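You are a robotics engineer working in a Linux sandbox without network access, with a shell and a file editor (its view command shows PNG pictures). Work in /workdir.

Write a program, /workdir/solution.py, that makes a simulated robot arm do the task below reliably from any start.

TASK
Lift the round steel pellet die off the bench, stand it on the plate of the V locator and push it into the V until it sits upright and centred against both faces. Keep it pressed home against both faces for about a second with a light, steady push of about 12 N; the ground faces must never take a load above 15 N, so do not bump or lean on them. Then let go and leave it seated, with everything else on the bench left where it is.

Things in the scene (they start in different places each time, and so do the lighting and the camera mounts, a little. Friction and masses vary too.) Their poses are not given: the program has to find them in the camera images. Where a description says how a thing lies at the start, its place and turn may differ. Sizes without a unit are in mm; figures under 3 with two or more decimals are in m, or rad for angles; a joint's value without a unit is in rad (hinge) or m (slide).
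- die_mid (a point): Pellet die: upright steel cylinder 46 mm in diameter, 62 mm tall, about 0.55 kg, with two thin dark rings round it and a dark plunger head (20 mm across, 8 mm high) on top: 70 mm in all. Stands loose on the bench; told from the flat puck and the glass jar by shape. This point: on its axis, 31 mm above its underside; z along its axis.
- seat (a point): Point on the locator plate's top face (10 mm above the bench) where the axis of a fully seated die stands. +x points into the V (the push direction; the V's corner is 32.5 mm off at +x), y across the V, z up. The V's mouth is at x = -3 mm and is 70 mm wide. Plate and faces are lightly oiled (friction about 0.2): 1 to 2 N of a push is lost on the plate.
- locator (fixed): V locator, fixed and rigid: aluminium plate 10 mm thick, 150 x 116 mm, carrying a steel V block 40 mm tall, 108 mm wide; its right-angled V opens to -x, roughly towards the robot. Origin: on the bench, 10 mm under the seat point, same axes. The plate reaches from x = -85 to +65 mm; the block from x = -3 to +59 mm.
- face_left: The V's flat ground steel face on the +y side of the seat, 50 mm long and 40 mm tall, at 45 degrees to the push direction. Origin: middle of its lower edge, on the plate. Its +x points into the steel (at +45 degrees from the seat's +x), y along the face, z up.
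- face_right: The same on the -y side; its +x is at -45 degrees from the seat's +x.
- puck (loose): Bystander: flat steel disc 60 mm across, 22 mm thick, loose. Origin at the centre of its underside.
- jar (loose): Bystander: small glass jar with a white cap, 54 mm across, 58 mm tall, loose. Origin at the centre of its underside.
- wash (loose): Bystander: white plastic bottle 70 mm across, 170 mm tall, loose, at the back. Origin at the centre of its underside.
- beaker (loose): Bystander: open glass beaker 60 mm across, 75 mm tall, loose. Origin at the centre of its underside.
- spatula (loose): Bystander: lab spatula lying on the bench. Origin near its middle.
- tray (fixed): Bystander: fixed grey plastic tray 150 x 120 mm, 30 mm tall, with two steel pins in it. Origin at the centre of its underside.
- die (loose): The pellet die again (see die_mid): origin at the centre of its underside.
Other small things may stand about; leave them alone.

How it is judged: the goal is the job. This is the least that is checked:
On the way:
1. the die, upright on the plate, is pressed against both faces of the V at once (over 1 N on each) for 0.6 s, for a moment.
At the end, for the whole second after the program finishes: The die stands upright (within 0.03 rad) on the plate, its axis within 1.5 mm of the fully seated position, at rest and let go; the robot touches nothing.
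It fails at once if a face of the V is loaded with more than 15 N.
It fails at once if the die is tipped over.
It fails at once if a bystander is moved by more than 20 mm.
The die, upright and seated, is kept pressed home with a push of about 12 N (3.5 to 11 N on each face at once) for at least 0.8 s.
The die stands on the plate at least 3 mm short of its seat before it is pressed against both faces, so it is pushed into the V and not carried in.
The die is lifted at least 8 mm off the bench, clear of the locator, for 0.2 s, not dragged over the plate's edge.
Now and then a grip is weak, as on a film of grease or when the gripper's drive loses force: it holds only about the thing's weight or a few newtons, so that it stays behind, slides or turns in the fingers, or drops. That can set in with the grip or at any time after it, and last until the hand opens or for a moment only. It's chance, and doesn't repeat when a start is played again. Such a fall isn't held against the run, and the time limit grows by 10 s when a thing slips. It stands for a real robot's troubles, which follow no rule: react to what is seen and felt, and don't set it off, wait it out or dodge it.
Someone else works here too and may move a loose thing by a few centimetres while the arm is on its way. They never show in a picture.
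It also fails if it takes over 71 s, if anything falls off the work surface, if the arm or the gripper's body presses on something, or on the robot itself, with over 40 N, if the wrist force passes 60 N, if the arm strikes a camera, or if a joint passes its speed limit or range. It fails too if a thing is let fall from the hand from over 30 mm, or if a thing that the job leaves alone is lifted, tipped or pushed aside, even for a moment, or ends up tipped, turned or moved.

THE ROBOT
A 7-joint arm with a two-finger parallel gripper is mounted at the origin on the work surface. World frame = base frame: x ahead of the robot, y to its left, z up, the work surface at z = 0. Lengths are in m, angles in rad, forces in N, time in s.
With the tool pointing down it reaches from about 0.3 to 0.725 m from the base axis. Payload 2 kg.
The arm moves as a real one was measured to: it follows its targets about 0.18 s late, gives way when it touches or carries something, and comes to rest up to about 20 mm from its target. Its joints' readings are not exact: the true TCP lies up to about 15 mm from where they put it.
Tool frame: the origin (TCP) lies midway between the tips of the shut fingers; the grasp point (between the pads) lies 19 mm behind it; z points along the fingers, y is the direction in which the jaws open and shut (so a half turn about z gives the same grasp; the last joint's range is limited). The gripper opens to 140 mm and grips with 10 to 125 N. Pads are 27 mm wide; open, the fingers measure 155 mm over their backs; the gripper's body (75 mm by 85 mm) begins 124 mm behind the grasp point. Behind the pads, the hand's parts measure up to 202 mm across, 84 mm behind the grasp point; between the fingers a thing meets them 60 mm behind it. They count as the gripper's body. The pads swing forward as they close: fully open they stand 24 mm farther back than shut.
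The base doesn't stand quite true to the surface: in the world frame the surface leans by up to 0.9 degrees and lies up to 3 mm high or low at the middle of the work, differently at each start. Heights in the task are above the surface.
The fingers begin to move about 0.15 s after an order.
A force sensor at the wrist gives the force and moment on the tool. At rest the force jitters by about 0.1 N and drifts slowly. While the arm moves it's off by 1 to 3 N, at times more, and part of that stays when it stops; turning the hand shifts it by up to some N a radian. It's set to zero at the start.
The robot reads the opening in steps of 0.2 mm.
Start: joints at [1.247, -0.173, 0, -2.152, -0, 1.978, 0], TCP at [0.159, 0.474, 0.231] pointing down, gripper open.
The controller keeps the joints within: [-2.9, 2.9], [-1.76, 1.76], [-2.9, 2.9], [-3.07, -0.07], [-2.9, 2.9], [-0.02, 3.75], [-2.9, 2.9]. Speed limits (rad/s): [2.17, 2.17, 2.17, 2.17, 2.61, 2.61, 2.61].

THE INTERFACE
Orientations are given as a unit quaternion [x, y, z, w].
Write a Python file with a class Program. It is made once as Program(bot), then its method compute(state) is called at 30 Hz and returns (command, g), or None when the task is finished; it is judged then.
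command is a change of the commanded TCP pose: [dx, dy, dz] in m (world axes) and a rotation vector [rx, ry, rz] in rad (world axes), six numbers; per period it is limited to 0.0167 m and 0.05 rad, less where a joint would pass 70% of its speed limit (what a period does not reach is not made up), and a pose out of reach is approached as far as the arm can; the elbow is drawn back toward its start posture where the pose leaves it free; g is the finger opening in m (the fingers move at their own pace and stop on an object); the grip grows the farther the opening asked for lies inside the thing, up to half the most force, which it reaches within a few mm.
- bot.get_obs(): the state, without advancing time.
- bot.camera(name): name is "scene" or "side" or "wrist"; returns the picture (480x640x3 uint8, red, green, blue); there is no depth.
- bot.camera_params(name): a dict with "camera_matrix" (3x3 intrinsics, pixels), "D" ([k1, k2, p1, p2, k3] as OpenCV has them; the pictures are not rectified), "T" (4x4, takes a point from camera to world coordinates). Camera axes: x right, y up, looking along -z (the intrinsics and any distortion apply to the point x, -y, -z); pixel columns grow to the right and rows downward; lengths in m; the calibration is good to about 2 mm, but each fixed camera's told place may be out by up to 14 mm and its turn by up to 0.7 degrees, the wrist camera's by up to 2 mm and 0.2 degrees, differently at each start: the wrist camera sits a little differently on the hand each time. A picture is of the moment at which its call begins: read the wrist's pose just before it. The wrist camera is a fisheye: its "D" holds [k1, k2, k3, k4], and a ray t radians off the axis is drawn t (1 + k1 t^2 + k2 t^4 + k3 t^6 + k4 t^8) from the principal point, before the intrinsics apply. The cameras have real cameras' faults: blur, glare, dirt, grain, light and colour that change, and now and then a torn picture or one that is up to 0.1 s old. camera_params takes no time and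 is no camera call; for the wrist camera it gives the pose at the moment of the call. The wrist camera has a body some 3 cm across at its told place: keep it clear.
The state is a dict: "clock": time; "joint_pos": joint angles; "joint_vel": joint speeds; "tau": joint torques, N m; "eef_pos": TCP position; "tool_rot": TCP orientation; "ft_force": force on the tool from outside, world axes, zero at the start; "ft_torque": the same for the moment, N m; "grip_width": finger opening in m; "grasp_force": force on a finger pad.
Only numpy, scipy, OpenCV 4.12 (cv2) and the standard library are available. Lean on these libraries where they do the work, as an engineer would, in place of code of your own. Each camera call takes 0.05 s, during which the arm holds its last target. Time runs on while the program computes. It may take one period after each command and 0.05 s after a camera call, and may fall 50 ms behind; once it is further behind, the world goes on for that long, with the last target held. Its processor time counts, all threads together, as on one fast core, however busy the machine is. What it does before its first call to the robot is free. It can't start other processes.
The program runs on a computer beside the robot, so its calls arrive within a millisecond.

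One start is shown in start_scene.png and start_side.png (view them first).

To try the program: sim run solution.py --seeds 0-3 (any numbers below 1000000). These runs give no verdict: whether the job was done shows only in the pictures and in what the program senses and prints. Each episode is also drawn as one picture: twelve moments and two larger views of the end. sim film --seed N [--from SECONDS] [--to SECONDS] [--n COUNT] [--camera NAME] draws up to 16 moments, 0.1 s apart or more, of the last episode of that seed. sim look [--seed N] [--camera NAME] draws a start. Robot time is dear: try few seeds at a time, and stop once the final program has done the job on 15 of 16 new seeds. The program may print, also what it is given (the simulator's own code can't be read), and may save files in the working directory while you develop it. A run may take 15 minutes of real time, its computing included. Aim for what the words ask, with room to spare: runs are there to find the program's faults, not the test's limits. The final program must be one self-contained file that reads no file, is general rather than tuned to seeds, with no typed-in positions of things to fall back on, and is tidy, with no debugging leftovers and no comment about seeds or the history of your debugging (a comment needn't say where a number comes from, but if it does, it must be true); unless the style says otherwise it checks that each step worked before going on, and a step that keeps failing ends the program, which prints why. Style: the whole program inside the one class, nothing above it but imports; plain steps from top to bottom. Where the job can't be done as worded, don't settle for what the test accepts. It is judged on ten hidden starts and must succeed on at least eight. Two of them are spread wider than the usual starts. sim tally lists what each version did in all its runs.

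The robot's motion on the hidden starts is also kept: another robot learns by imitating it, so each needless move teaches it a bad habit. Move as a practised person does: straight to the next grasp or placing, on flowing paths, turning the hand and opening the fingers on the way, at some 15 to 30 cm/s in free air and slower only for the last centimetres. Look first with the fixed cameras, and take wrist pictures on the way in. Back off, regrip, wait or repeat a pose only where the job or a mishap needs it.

View /workdir/start_scene.png

View /workdir/start_side.png

```bash
cd /workdir; ls -la; sim --help; sim run --help; sim look --help; sim film --help; nproc; python3 -V
```

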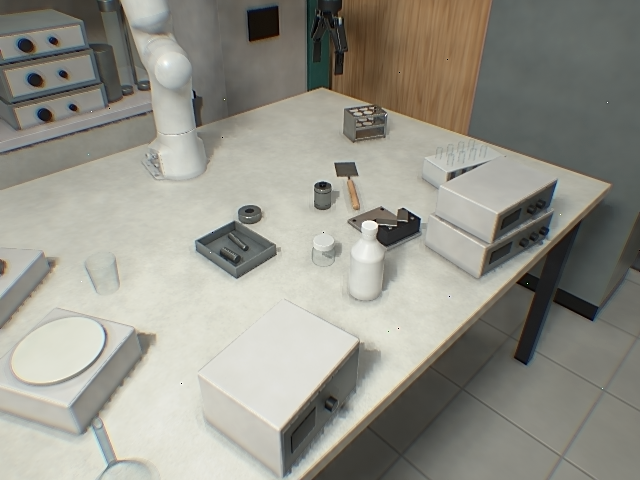

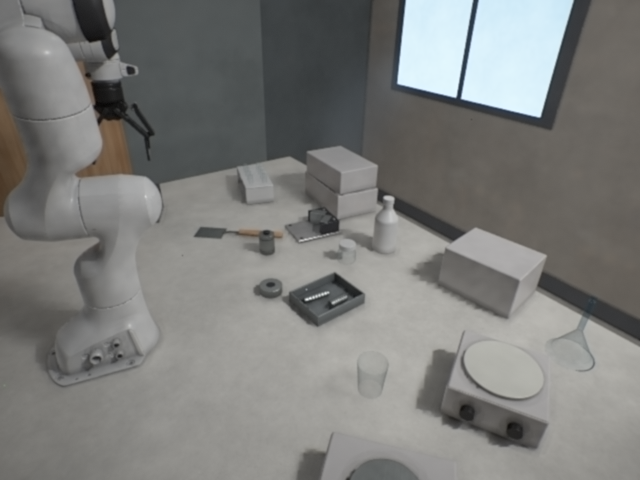

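```text
total 640
drwxr-xr-x  3 agent agent   4096 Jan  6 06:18 .
drwxr-xr-x 23 root  root    4096 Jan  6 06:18 ..
drwxr-xr-x  2 agent agent   4096 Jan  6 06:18 pics
-rw-r--r--  1 agent agent 359550 Jan  1  1970 start_scene.png
-rw-r--r--  1 agent agent 280913 Jan  1  1970 start_side.png
usage: sim [-h] {run,look,film,tally} ...

positional arguments:
  {run,look,film,tally}

options:
  -h, --help            show this help message and exit
usage: sim run [-h] [--seeds SEEDS] [--film] program

positional arguments:
  program

options:
  -h, --help     show this help message and exit
  --seeds SEEDS
  --film
usage: sim look [-h] [--seed SEED] [--camera CAMERA]

options:
  -h, --help       show this help message and exit
  --seed SEED
  --camera CAMERA
usage: sim film [-h] [--seed SEED] [--from START] [--to STOP] [--n N]
                [--camera CAMERA]

options:
  -h, --help       show this help message and exit
  --seed SEED
  --from START
  --to STOP
  --n N
  --camera CAMERA
4
Python 3.13.15
```

```bash
cd /workdir; for s in 0 1 2 3 4 5; do for c in scene side wrist; do sim look --seed $s --camera $c; done; done; ls pics; python3 -c "import cv2,scipy,numpy;print(cv2.__version__,scipy.__version__,numpy.__version__)"; pip list 2>/dev/null
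```

```text
picture: /workdir/pics/look_1.png
picture: /workdir/pics/look_2.png
picture: /workdir/pics/look_3.png
picture: /workdir/pics/look_4.png
picture: /workdir/pics/look_5.png
picture: /workdir/pics/look_6.png
picture: /workdir/pics/look_7.png
picture: /workdir/pics/look_8.png
picture: /workdir/pics/look_9.png
picture: /workdir/pics/look_10.png
picture: /workdir/pics/look_11.png
picture: /workdir/pics/look_12.png
picture: /workdir/pics/look_13.png
picture: /workdir/pics/look_14.png
picture: /workdir/pics/look_15.png
picture: /workdir/pics/look_16.png
picture: /workdir/pics/look_17.png
picture: /workdir/pics/look_18.png
look_1.png
look_10.png
look_11.png
look_12.png
look_13.png
look_14.png
look_15.png
look_16.png
look_17.png
look_18.png
look_2.png
look_3.png
look_4.png
look_5.png
look_6.png
look_7.png
look_8.png
look_9.png
4.12.0 1.16.1 2.3.5
```

```bash
cd /workdir; python3 -c "
import cv2,numpy as np
for k in range(2):
  rows=[np.hstack([cv2.imread(f'pics/look_{3*s+c+1}.png') for c in range(3)]) for s in range(3*k,3*k+3)]
  cv2.imwrite(f'm{k}.png',np.vstack(rows))
"
```

View /workdir/m0.png

View /workdir/m1.png

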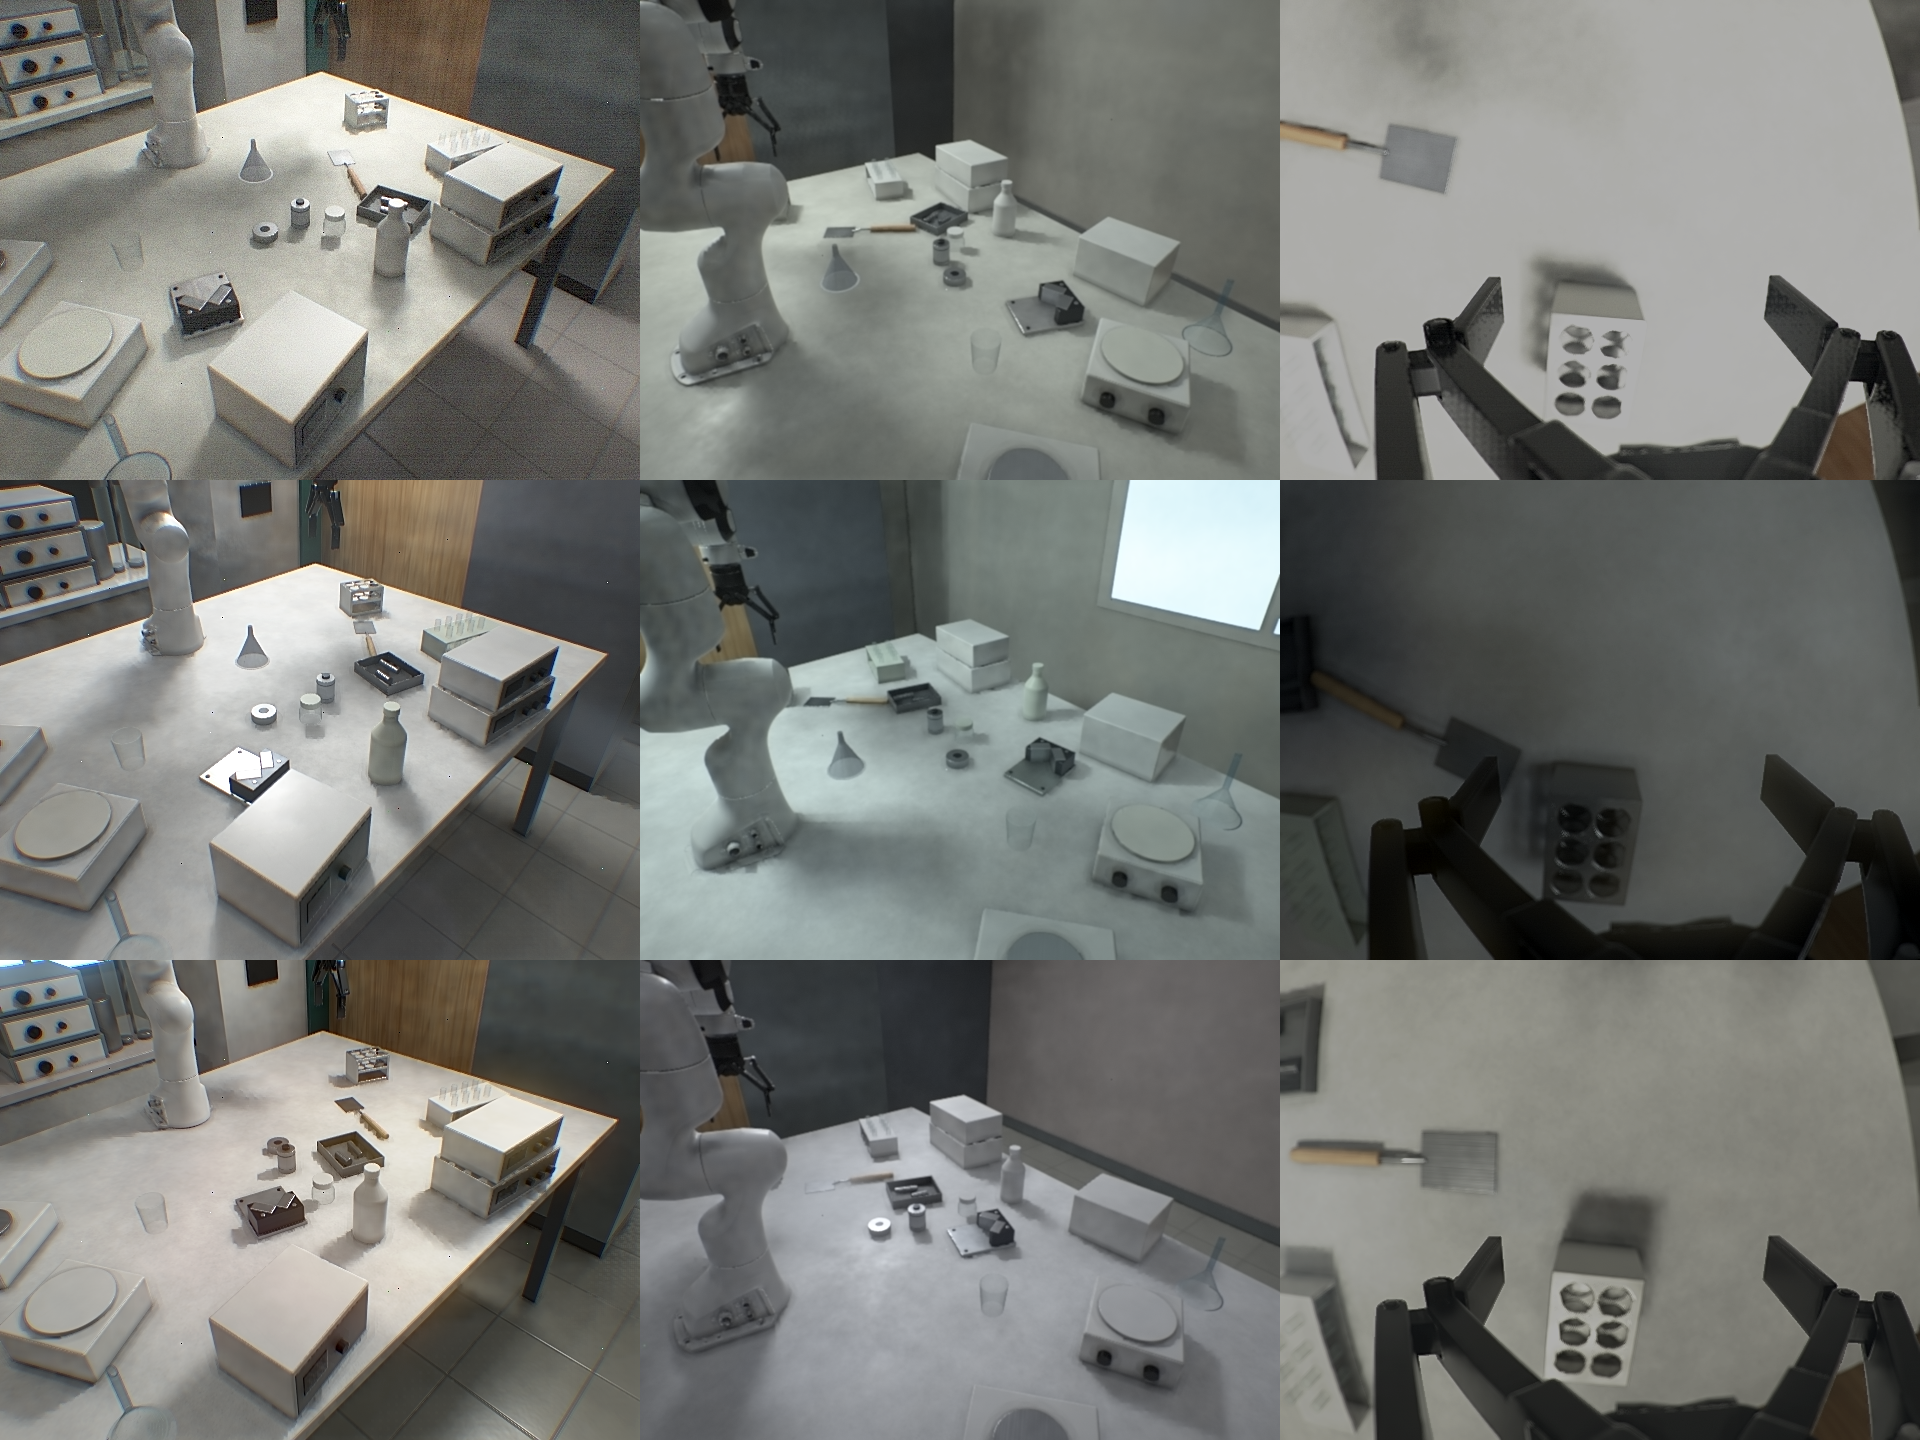

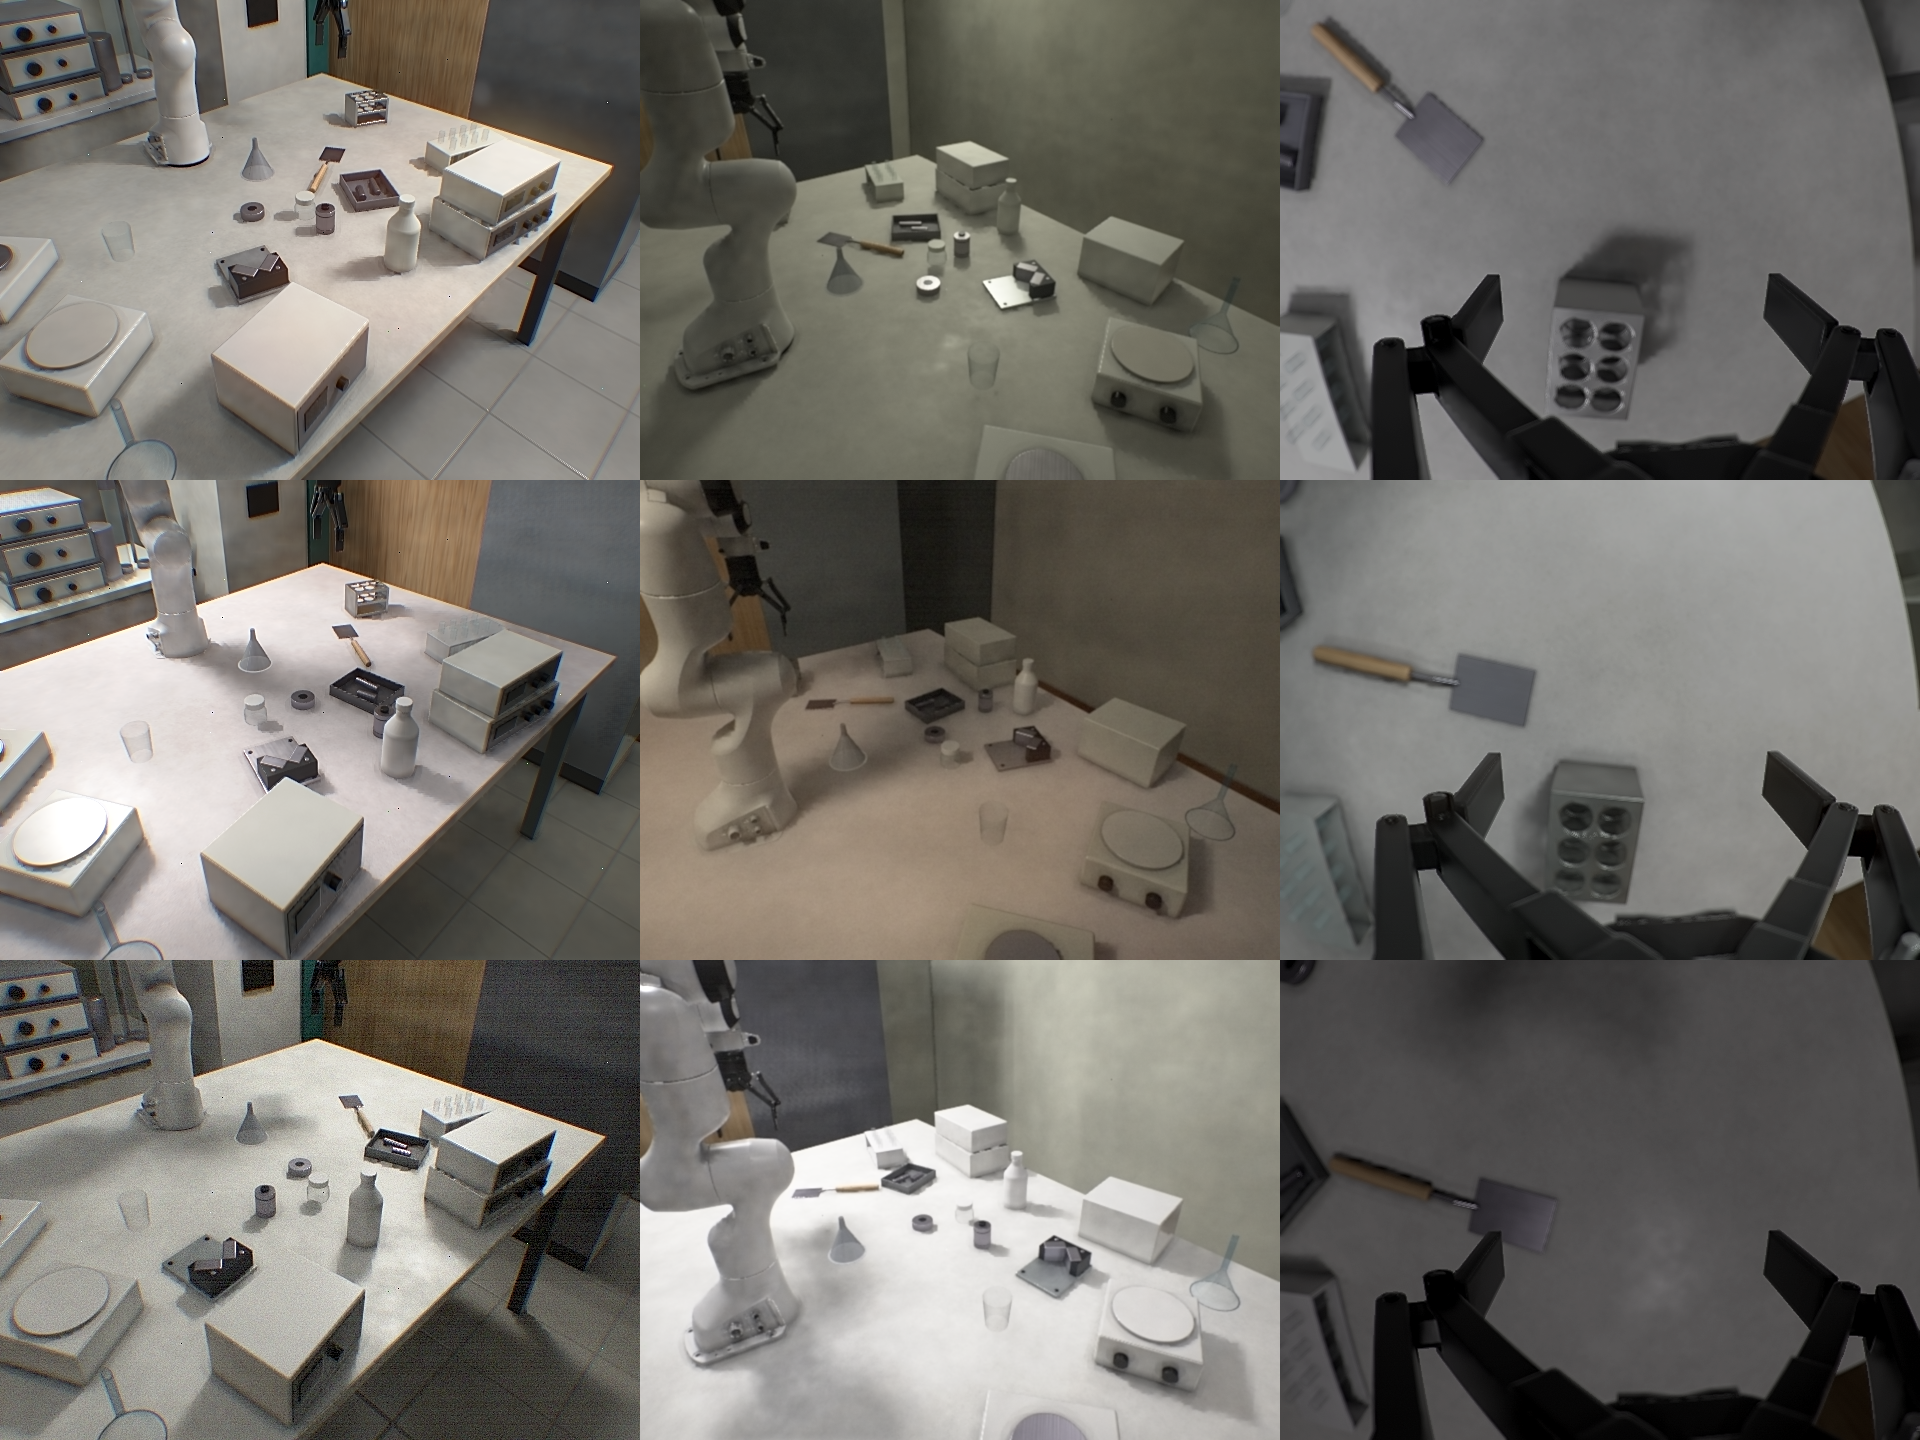

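```bash
cd /workdir; mkdir -p dev data; cat > dev/grab.py <<'E'
import numpy as np, pickle, time, os, glob
class Program:
    def __init__(self, bot):
        self.bot = bot
    def compute(self, s):
        d = {'state': s}
        for c in ('scene','side','wrist'):
            d[c+'_p'] = self.bot.camera_params(c)
            d[c] = [self.bot.camera(c) for _ in range(3 if c!='wrist' else 1)]
        n = len(glob.glob('/workdir/data/start_*.pkl'))
        fn = '/workdir/data/start_%d.pkl' % int(time.time()*1000)
        pickle.dump(d, open(fn,'wb'))
        np.set_printoptions(precision=4, suppress=True)
        print(fn)
        if n<2:
            print(s)
            for c in ('scene','side','wrist'): print(c, d[c+'_p'])
        return None
E
time sim run dev/grab.py --seeds 0-1; ls data pics
```

```text
seed 0: ran (1.65 s)
  peaks (forces smoothed over 0.04 s; joint_speed as a share of its limit): {'wrist_N': 0.05, 'joint_speed': 0.0}
  printed:
    /workdir/data/start_1799216446751.pkl
    {'clock': 0.0, 'joint_pos': array([ 1.247 , -0.1718,  0.    , -2.1535, -0.    ,  1.9785,  0.    ]), 'joint_vel': array([-0.0011, -0.0002, -0.0008, -0.0002,  0.0004,  0.0023,  0.0004]), 'tau': array([ -0.1026, -26.2519,  -0.2417,  24.1695,   0.6431,   2.6126,
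             0.0412]), 'eef_pos': array([0.1588, 0.4732, 0.2296]), 'tool_rot': array([ 0.8118,  0.5839, -0.0013,  0.0009]), 'ft_force': array([0., 0., 0.]), 'ft_torque': array([-0.0043, -0.0028, -0.0065]), 'grasp_force': 0.0, 'grip_width': 0.139957}
    scene {'camera_matrix': array([[493.37,   0.  , 316.42],
           [  0.  , 493.37, 217.2 ],
           [  0.  ,   0.  ,   1.  ]]), 'D': array([0., 0., 0., 0., 0.]), 'T': array([[ 0.713 , -0.3991,  0.5766,  1.2185],
           [ 0.7012,  0.3955, -0.5933, -0.6722],
           [ 0.0087,  0.8272,  0.5618,  0.7166],
           [ 0.    ,  0.    ,  0.    ,  1.    ]])}
    side {'camera_matrix': array([[426.5867,   0.    , 319.5   ],
           [  0.    , 426.5867, 239.5   ],
           [  0.    ,   0.    ,   1.    ]]), 'D': array([-0.05,  0.06,  0.  ,  0.  ,  0.  ]), 'T': array([[ 0.8007,  0.2986, -0.5193, -0.0591],
           [-0.599 ,  0.3937, -0.6973, -0.8187],
           [-0.0038,  0.8694,  0.4941,  0.632 ],
           [ 0.    ,  0.    ,  0.    ,  1.    ]])}
    wrist {'camera_matrix': array([[419.3,   0. , 319.5],
           [  0. , 419. , 239.5],
           [  0. ,   0. ,   1. ]]), 'D': array([-0.012,  0.   ,  0.   ,  0.   ]), 'T': array([[-0.9479, -0.3094, -0.0764,  0.1513],
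           [ 0.3187, -0.9207, -0.2251,  0.3909],
           [-0.0007, -0.2377,  0.9713,  0.4538],
           [ 0.    ,  0.    ,  0.    ,  1.    ]])}
seed 1: ran (1.65 s)
  peaks (forces smoothed over 0.04 s; joint_speed as a share of its limit): {'wrist_N': 0.03, 'joint_speed': 0.0}
  printed:
    /workdir/data/start_1799216446144.pkl
    {'clock': 0.0, 'joint_pos': array([ 1.247 , -0.1718,  0.    , -2.1535,  0.    ,  1.9785, -0.    ]), 'joint_vel': array([-0.001 ,  0.0002,  0.0008,  0.0007,  0.0002,  0.0005,  0.0005]), 'tau': array([ -0.3346, -25.8582,  -0.4983,  24.2758,   0.665 ,   2.6549,
             0.0417]), 'eef_pos': array([0.1588, 0.4732, 0.2296]), 'tool_rot': array([ 0.8118,  0.5839, -0.0013,  0.0009]), 'ft_force': array([0., 0., 0.]), 'ft_torque': array([ 0.0064, -0.0146,  0.0043]), 'grasp_force': 0.0, 'grip_width': 0.139957}
    scene {'camera_matrix': array([[493.37,   0.  , 316.42],
           [  0.  , 493.37, 217.2 ],
           [  0.  ,   0.  ,   1.  ]]), 'D': array([0., 0., 0., 0., 0.]), 'T': array([[ 0.7207, -0.3722,  0.5849,  1.2329],
           [ 0.6932,  0.385 , -0.6092, -0.6848],
           [ 0.0016,  0.8445,  0.5355,  0.6658],
           [ 0.    ,  0.    ,  0.    ,  1.    ]])}
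    side {'camera_matrix': array([[426.5867,   0.    , 319.5   ],
           [  0.    , 426.5867, 239.5   ],
           [  0.    ,   0.    ,   1.    ]]), 'D': array([-0.05,  0.06,  0.  ,  0.  ,  0.  ]), 'T': array([[ 0.7873,  0.343 , -0.5123, -0.0514],
           [-0.6156,  0.3913, -0.6841, -0.7994],
           [-0.0342,  0.8539,  0.5192,  0.6595],
           [ 0.    ,  0.    ,  0.    ,  1.    ]])}
    wrist {'camera_matrix': array([[419.3,   0. , 319.5],
           [  0. , 419. , 239.5],
           [  0. ,   0. ,   1. ]]), 'D': array([-0.012,  0.   ,  0.   ,  0.   ]), 'T': array([[-0.9479, -0.3094, -0.0764,  0.1513],
           [ 0.3187, -0.9207, -0.2251,  0.3909],
           [-0.0007, -0.2377,  0.9713,  0.4538],
           [ 0.    ,  0.    ,  0.    ,  1.    ]])}
2 run
data:
start_1799216446144.pkl
start_1799216446751.pkl

pics:
look_1.png
look_10.png
look_11.png
look_12.png
look_13.png
look_14.png
look_15.png
look_16.png
look_17.png
look_18.png
look_2.png
look_3.png
look_4.png
look_5.png
look_6.png
look_7.png
look_8.png
look_9.png

real	0m23.019s
user	0m0.051s
sys	0m0.008s
```

```bash
cd /workdir; mv data/start_1799216446751.pkl data/s0.pkl; mv data/start_1799216446144.pkl data/s1.pkl; sed -i 's/if n<2:/if False:/; s/int(time.time()\*1000)/int(time.time()*1e6)/' dev/grab.py
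sim run dev/grab.py --seeds 2-23 > dev/grab.log; python3 - <<'E'
import re,os
t=open('/workdir/dev/grab.log').read()
for s,f in re.findall(r'seed (\d+):.*?(/workdir/data/start_\d+.pkl)',t,re.S): os.rename(f,f'/workdir/data/s{s}.pkl')
E
cat > dev/common.py <<'E'
import pickle, numpy as np, cv2
np.set_printoptions(precision=4, suppress=True, linewidth=160)
def load(s): return pickle.load(open(f'/workdir/data/s{s}.pkl','rb'))
def proj(p,P,fish=False):
    T=p['T'];q=(np.asarray(P,float).reshape(-1,3)-T[:3,3])@T[:3,:3]*[1,-1,-1]
    if fish or len(p['D'])==4:
        return cv2.fisheye.projectPoints(q[None],np.zeros(3),np.zeros(3),p['camera_matrix'],p['D'])[0][0]
    return cv2.projectPoints(q,np.zeros(3),np.zeros(3),p['camera_matrix'],p['D'])[0][:,0]
def ortho(img,p,z=0,x0=.2,x1=.9,y0=-.45,y1=.45,res=.002):
    xs=np.arange(x0,x1,res);ys=np.arange(y0,y1,res)
    X,Y=np.meshgrid(xs[::-1],ys[::-1],indexing='ij')
    uv=proj(p,np.stack([X,Y,X*0+z],-1)).reshape(X.shape+(2,)).astype(np.float32)
    return cv2.remap(img,uv[...,0],uv[...,1],cv2.INTER_LINEAR)
E
cd dev; python3 - <<'E'
from common import *
for k in range(2):
    t=[]
    for s in range(12*k,12*k+12):
        d=load(s)
        a=np.mean(d['scene'],0).astype(np.uint8)[120:350,150:470];b=np.mean(d['side'],0).astype(np.uint8)[150:380,170:490]
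        im=np.hstack([a,b])[...,::-1].copy(); cv2.putText(im,str(s),(5,20),0,.7,(0,0,255),2);t.append(im)
    cv2.imwrite(f'../m{k}.png',np.vstack([np.hstack(t[3*i:3*i+3]) for i in range(4)]))
E
```

View /workdir/m0.png

View /workdir/m1.png

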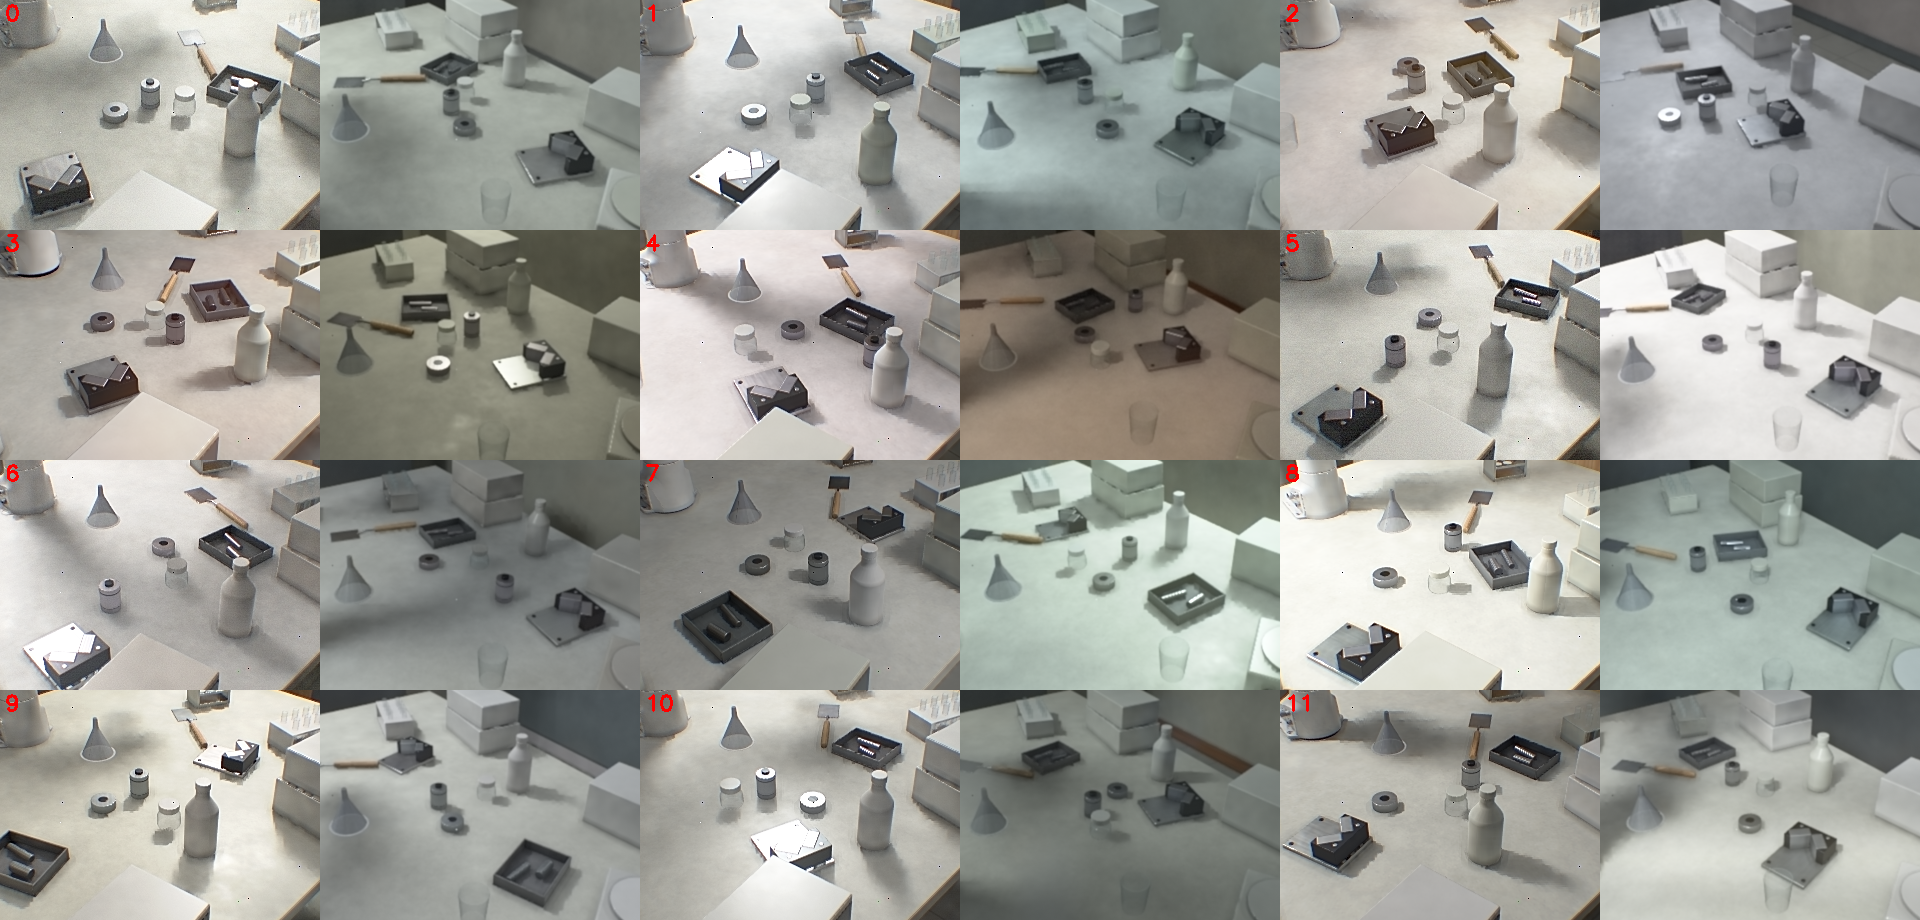

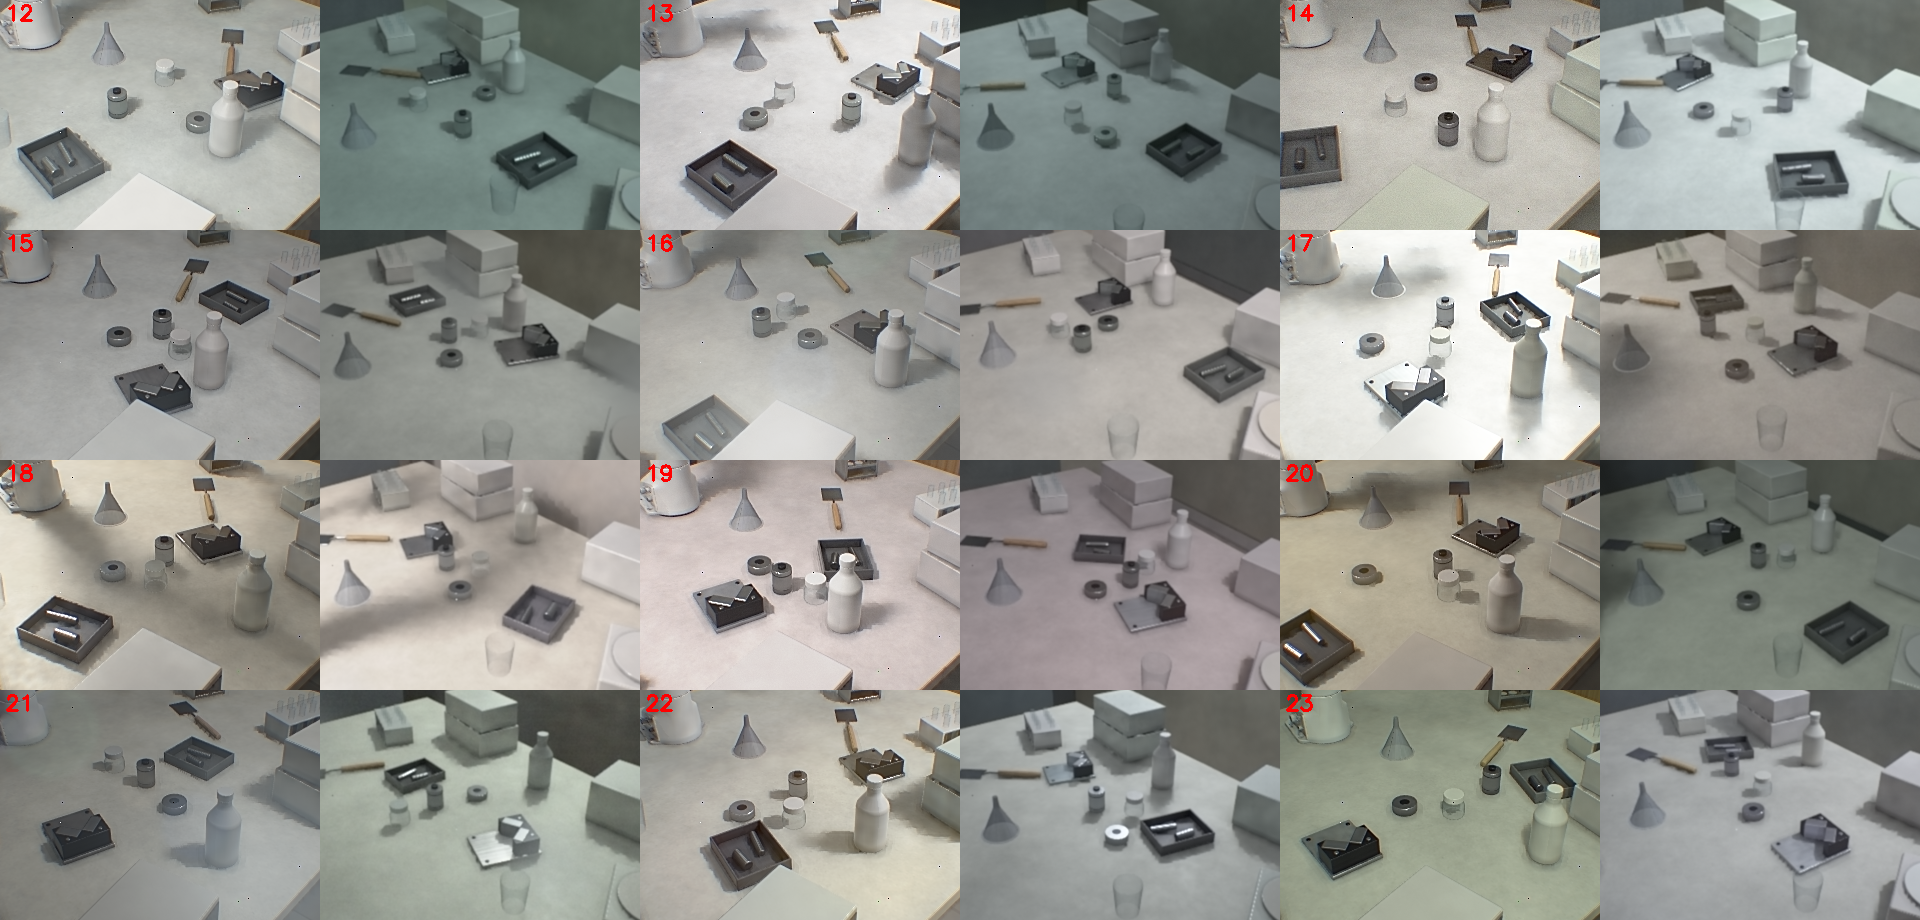

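```bash
cd /workdir/dev; python3 - <<'E'
from common import *
t=[]
for s in range(24):
    d=load(s)
    a=ortho(np.mean(d['scene'],0).astype(np.uint8),d['scene_p'],0.0,res=.003);b=ortho(np.mean(d['side'],0).astype(np.uint8),d['side_p'],0.0,res=.003)
    im=np.hstack([a,b])[...,::-1].copy(); cv2.putText(im,str(s),(5,20),0,.7,(0,0,255),2);t.append(im)
cv2.imwrite(f'../m0.png',np.vstack([np.hstack(t[3*i:3*i+3]) for i in range(6)]))
d=load(5);a=cv2.resize(np.mean(d['scene'],0).astype(np.uint8)[200:350,150:350],None,fx=5,fy=5,interpolation=cv2.INTER_CUBIC)
b=cv2.resize(np.mean(d['side'],0).astype(np.uint8)[220:370,300:480],None,fx=5,fy=5,interpolation=cv2.INTER_CUBIC)
cv2.imwrite('../m1.png',np.hstack([a,b])[...,::-1])
E
```

View /workdir/m0.png

View /workdir/m1.png

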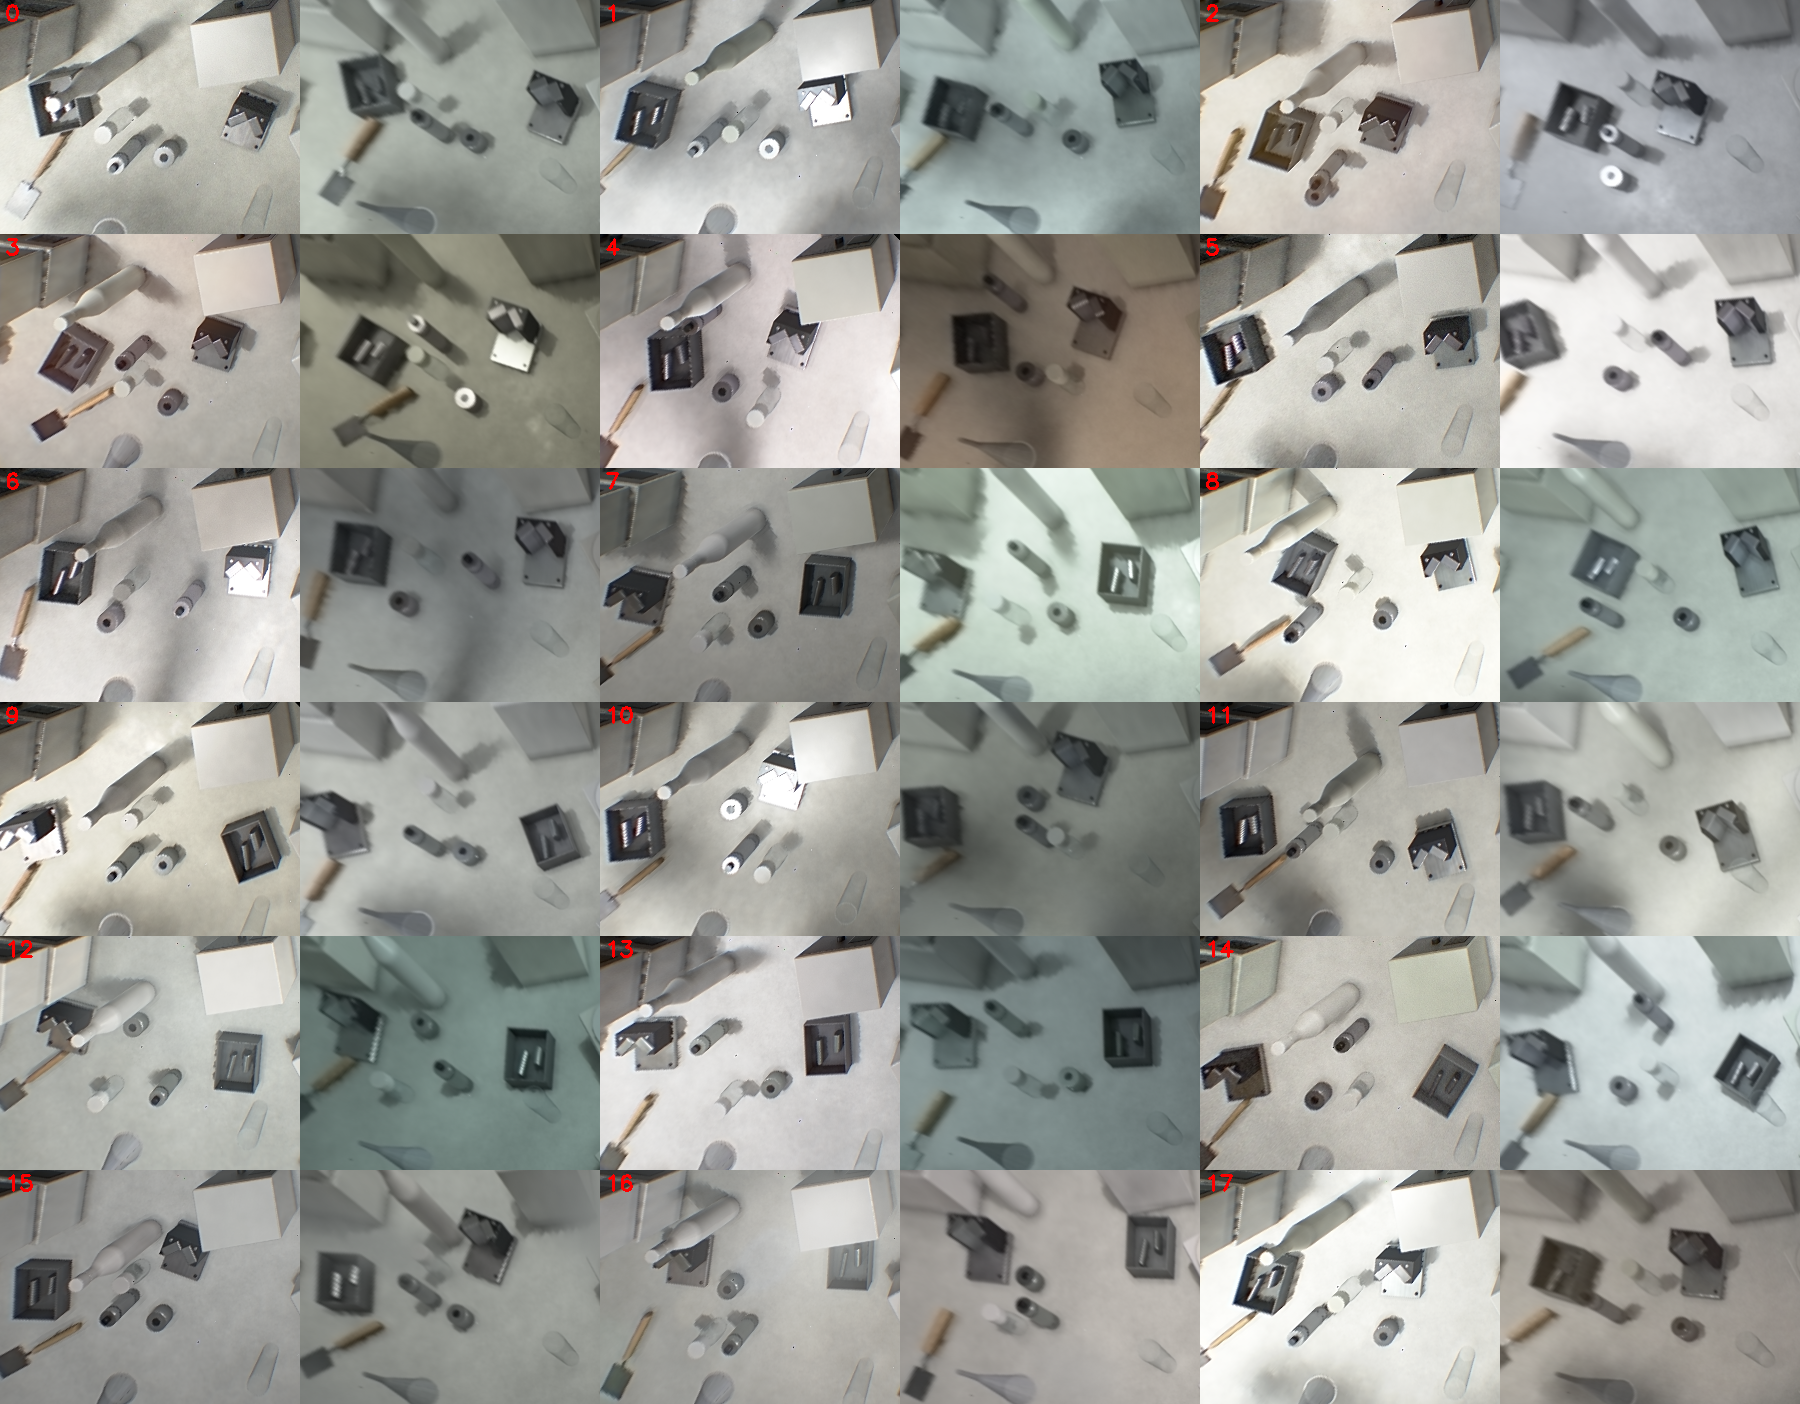

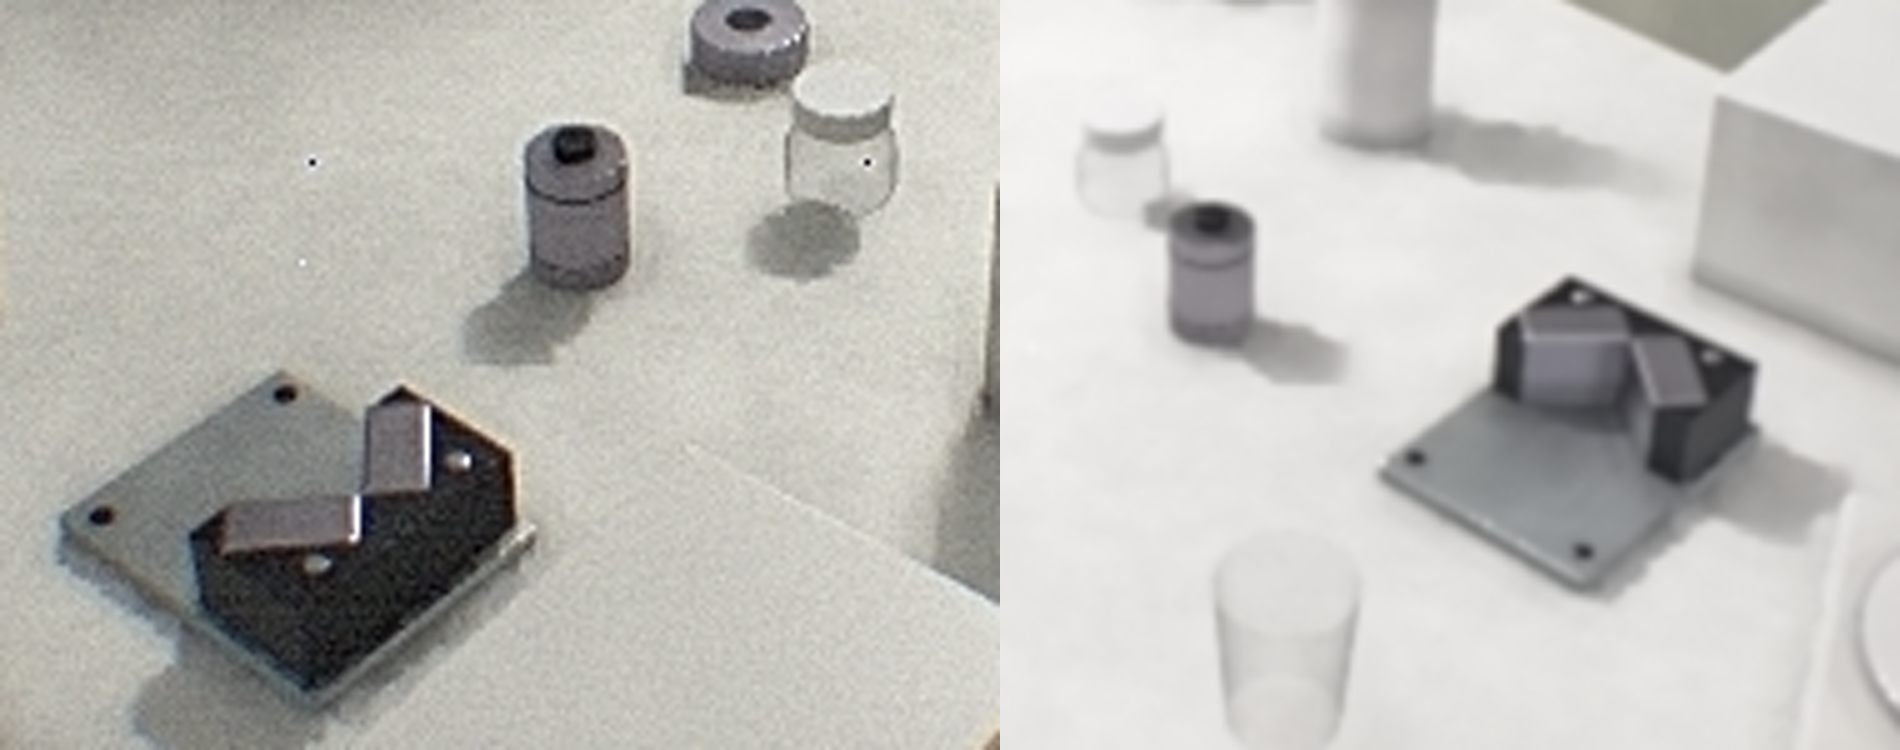

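```bash
cd /workdir/dev; cat >> common.py <<'E'
def ray(p,uv):
    uv=np.array(uv,float).reshape(-1,1,2)
    n=(cv2.fisheye.undistortPoints(uv,p['camera_matrix'],p['D']) if len(p['D'])==4 else cv2.undistortPoints(uv,p['camera_matrix'],p['D']))[:,0]
    d=np.c_[n[:,0],-n[:,1],-np.ones(len(n))]@p['T'][:3,:3].T
    return p['T'][:3,3],d
def onz(p,uv,z):
    o,d=ray(p,uv); return o+d*((z-o[2])/d[:,2:])
E
python3 - <<'E'
from common import *
d=load(5)
print(onz(d['scene_p'],[265,227],.07),onz(d['side_p'],[342,262.4],.07))
print(onz(d['scene_p'],np.array([[280,373],[60,518],[360,495]])/5+[150,200],np.array([[.01],[.01],[.05]])),onz(d['side_p'],np.array([[380,468],[585,580],[628,338]])/5+[300,220],np.array([[.01],[.01],[.05]])))
E
cat > ex1.py <<'E'
import numpy as np, pickle
from scipy.spatial.transform import Rotation as R
class Program:
    def __init__(self, bot):
        self.bot=bot; self.log=[]; self.pics=[]; self.gen=self.run(); self.g=.14
    def compute(self,s):
        self.s=s
        if not self.log:
            self.p=s['eef_pos'].copy(); self.r=R.from_quat(s['tool_rot'])
        try: p,r=next(self.gen)
        except StopIteration:
            pickle.dump((self.log,self.pics),open('/workdir/data/ex1.pkl','wb')); return None
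        c=np.r_[p-self.p,(r*self.r.inv()).as_rotvec()]
        self.p,self.r=p.copy(),r
        self.log.append(dict(s,cp=p.copy(),cr=r.as_quat(),g=self.g))
        return c,self.g
    def snap(self):
        s=self.bot.get_obs();p=self.bot.camera_params('wrist');self.pics.append((s,p,self.bot.camera('wrist')))
    def move(self,p,yaw,T):
        p0,r0=self.p.copy(),self.r; r1=R.from_euler('z',yaw)*R.from_quat([1,0,0,0]); rv=(r1*r0.inv()).as_rotvec()
        n=int(T*30)
        for i in range(1,n+1):
            u=i/n;u=u*u*(3-2*u)
            yield p0+u*(np.array(p)-p0),R.from_rotvec(u*rv)*r0
    def hold(self,T):
        for i in range(int(T*30)): yield self.p,self.r
    def run(self):
        D=np.array([.505,-.075]);L=np.array([.585,-.262])
        self.g=.09
        yield from self.move([*D,.2],0,3); self.snap()
        yield from self.hold(1); self.snap()
        yield from self.move([*D,.12],0,.8); yield from self.hold(1); self.snap()
        yield from self.move([D[0],D[1],.2],0,.8)
        yield from self.move([L[0]-.02,L[1],.2],0,1.2); yield from self.hold(1); self.snap()
        yield from self.move([L[0]-.03,L[1],.09],0,1.); yield from self.hold(1); self.snap()
        self.g=.046
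        yield from self.hold(1); self.snap()
        p=self.p.copy()
        for d in ([.015,0,0],[-.015,0,0],[0,.015,0],[0,-.015,0],[0,0,.015],[0,0,0]):
            yield from self.move(p+d,0,1.5); yield from self.hold(.3)
E
cd ..; sim run dev/ex1.py --seeds 5
```

```text
[[ 0.5266 -0.1165  0.07  ]] [[ 0.5235 -0.1058  0.07  ]]
[[ 0.5083 -0.2666  0.01  ]
 [ 0.5219 -0.379   0.01  ]
 [ 0.6298 -0.3101  0.05  ]] [[ 0.4975 -0.2577  0.01  ]
 [ 0.5106 -0.3712  0.01  ]
 [ 0.6203 -0.2997  0.05  ]]
seed 5: ran (24.2 s)
  peaks (forces smoothed over 0.04 s; joint_speed as a share of its limit): {'wrist_N': 1.07, 'joint_speed': 0.25}
seed 5 drawn, picture: /workdir/pics/film_25_5.png
1 run
```

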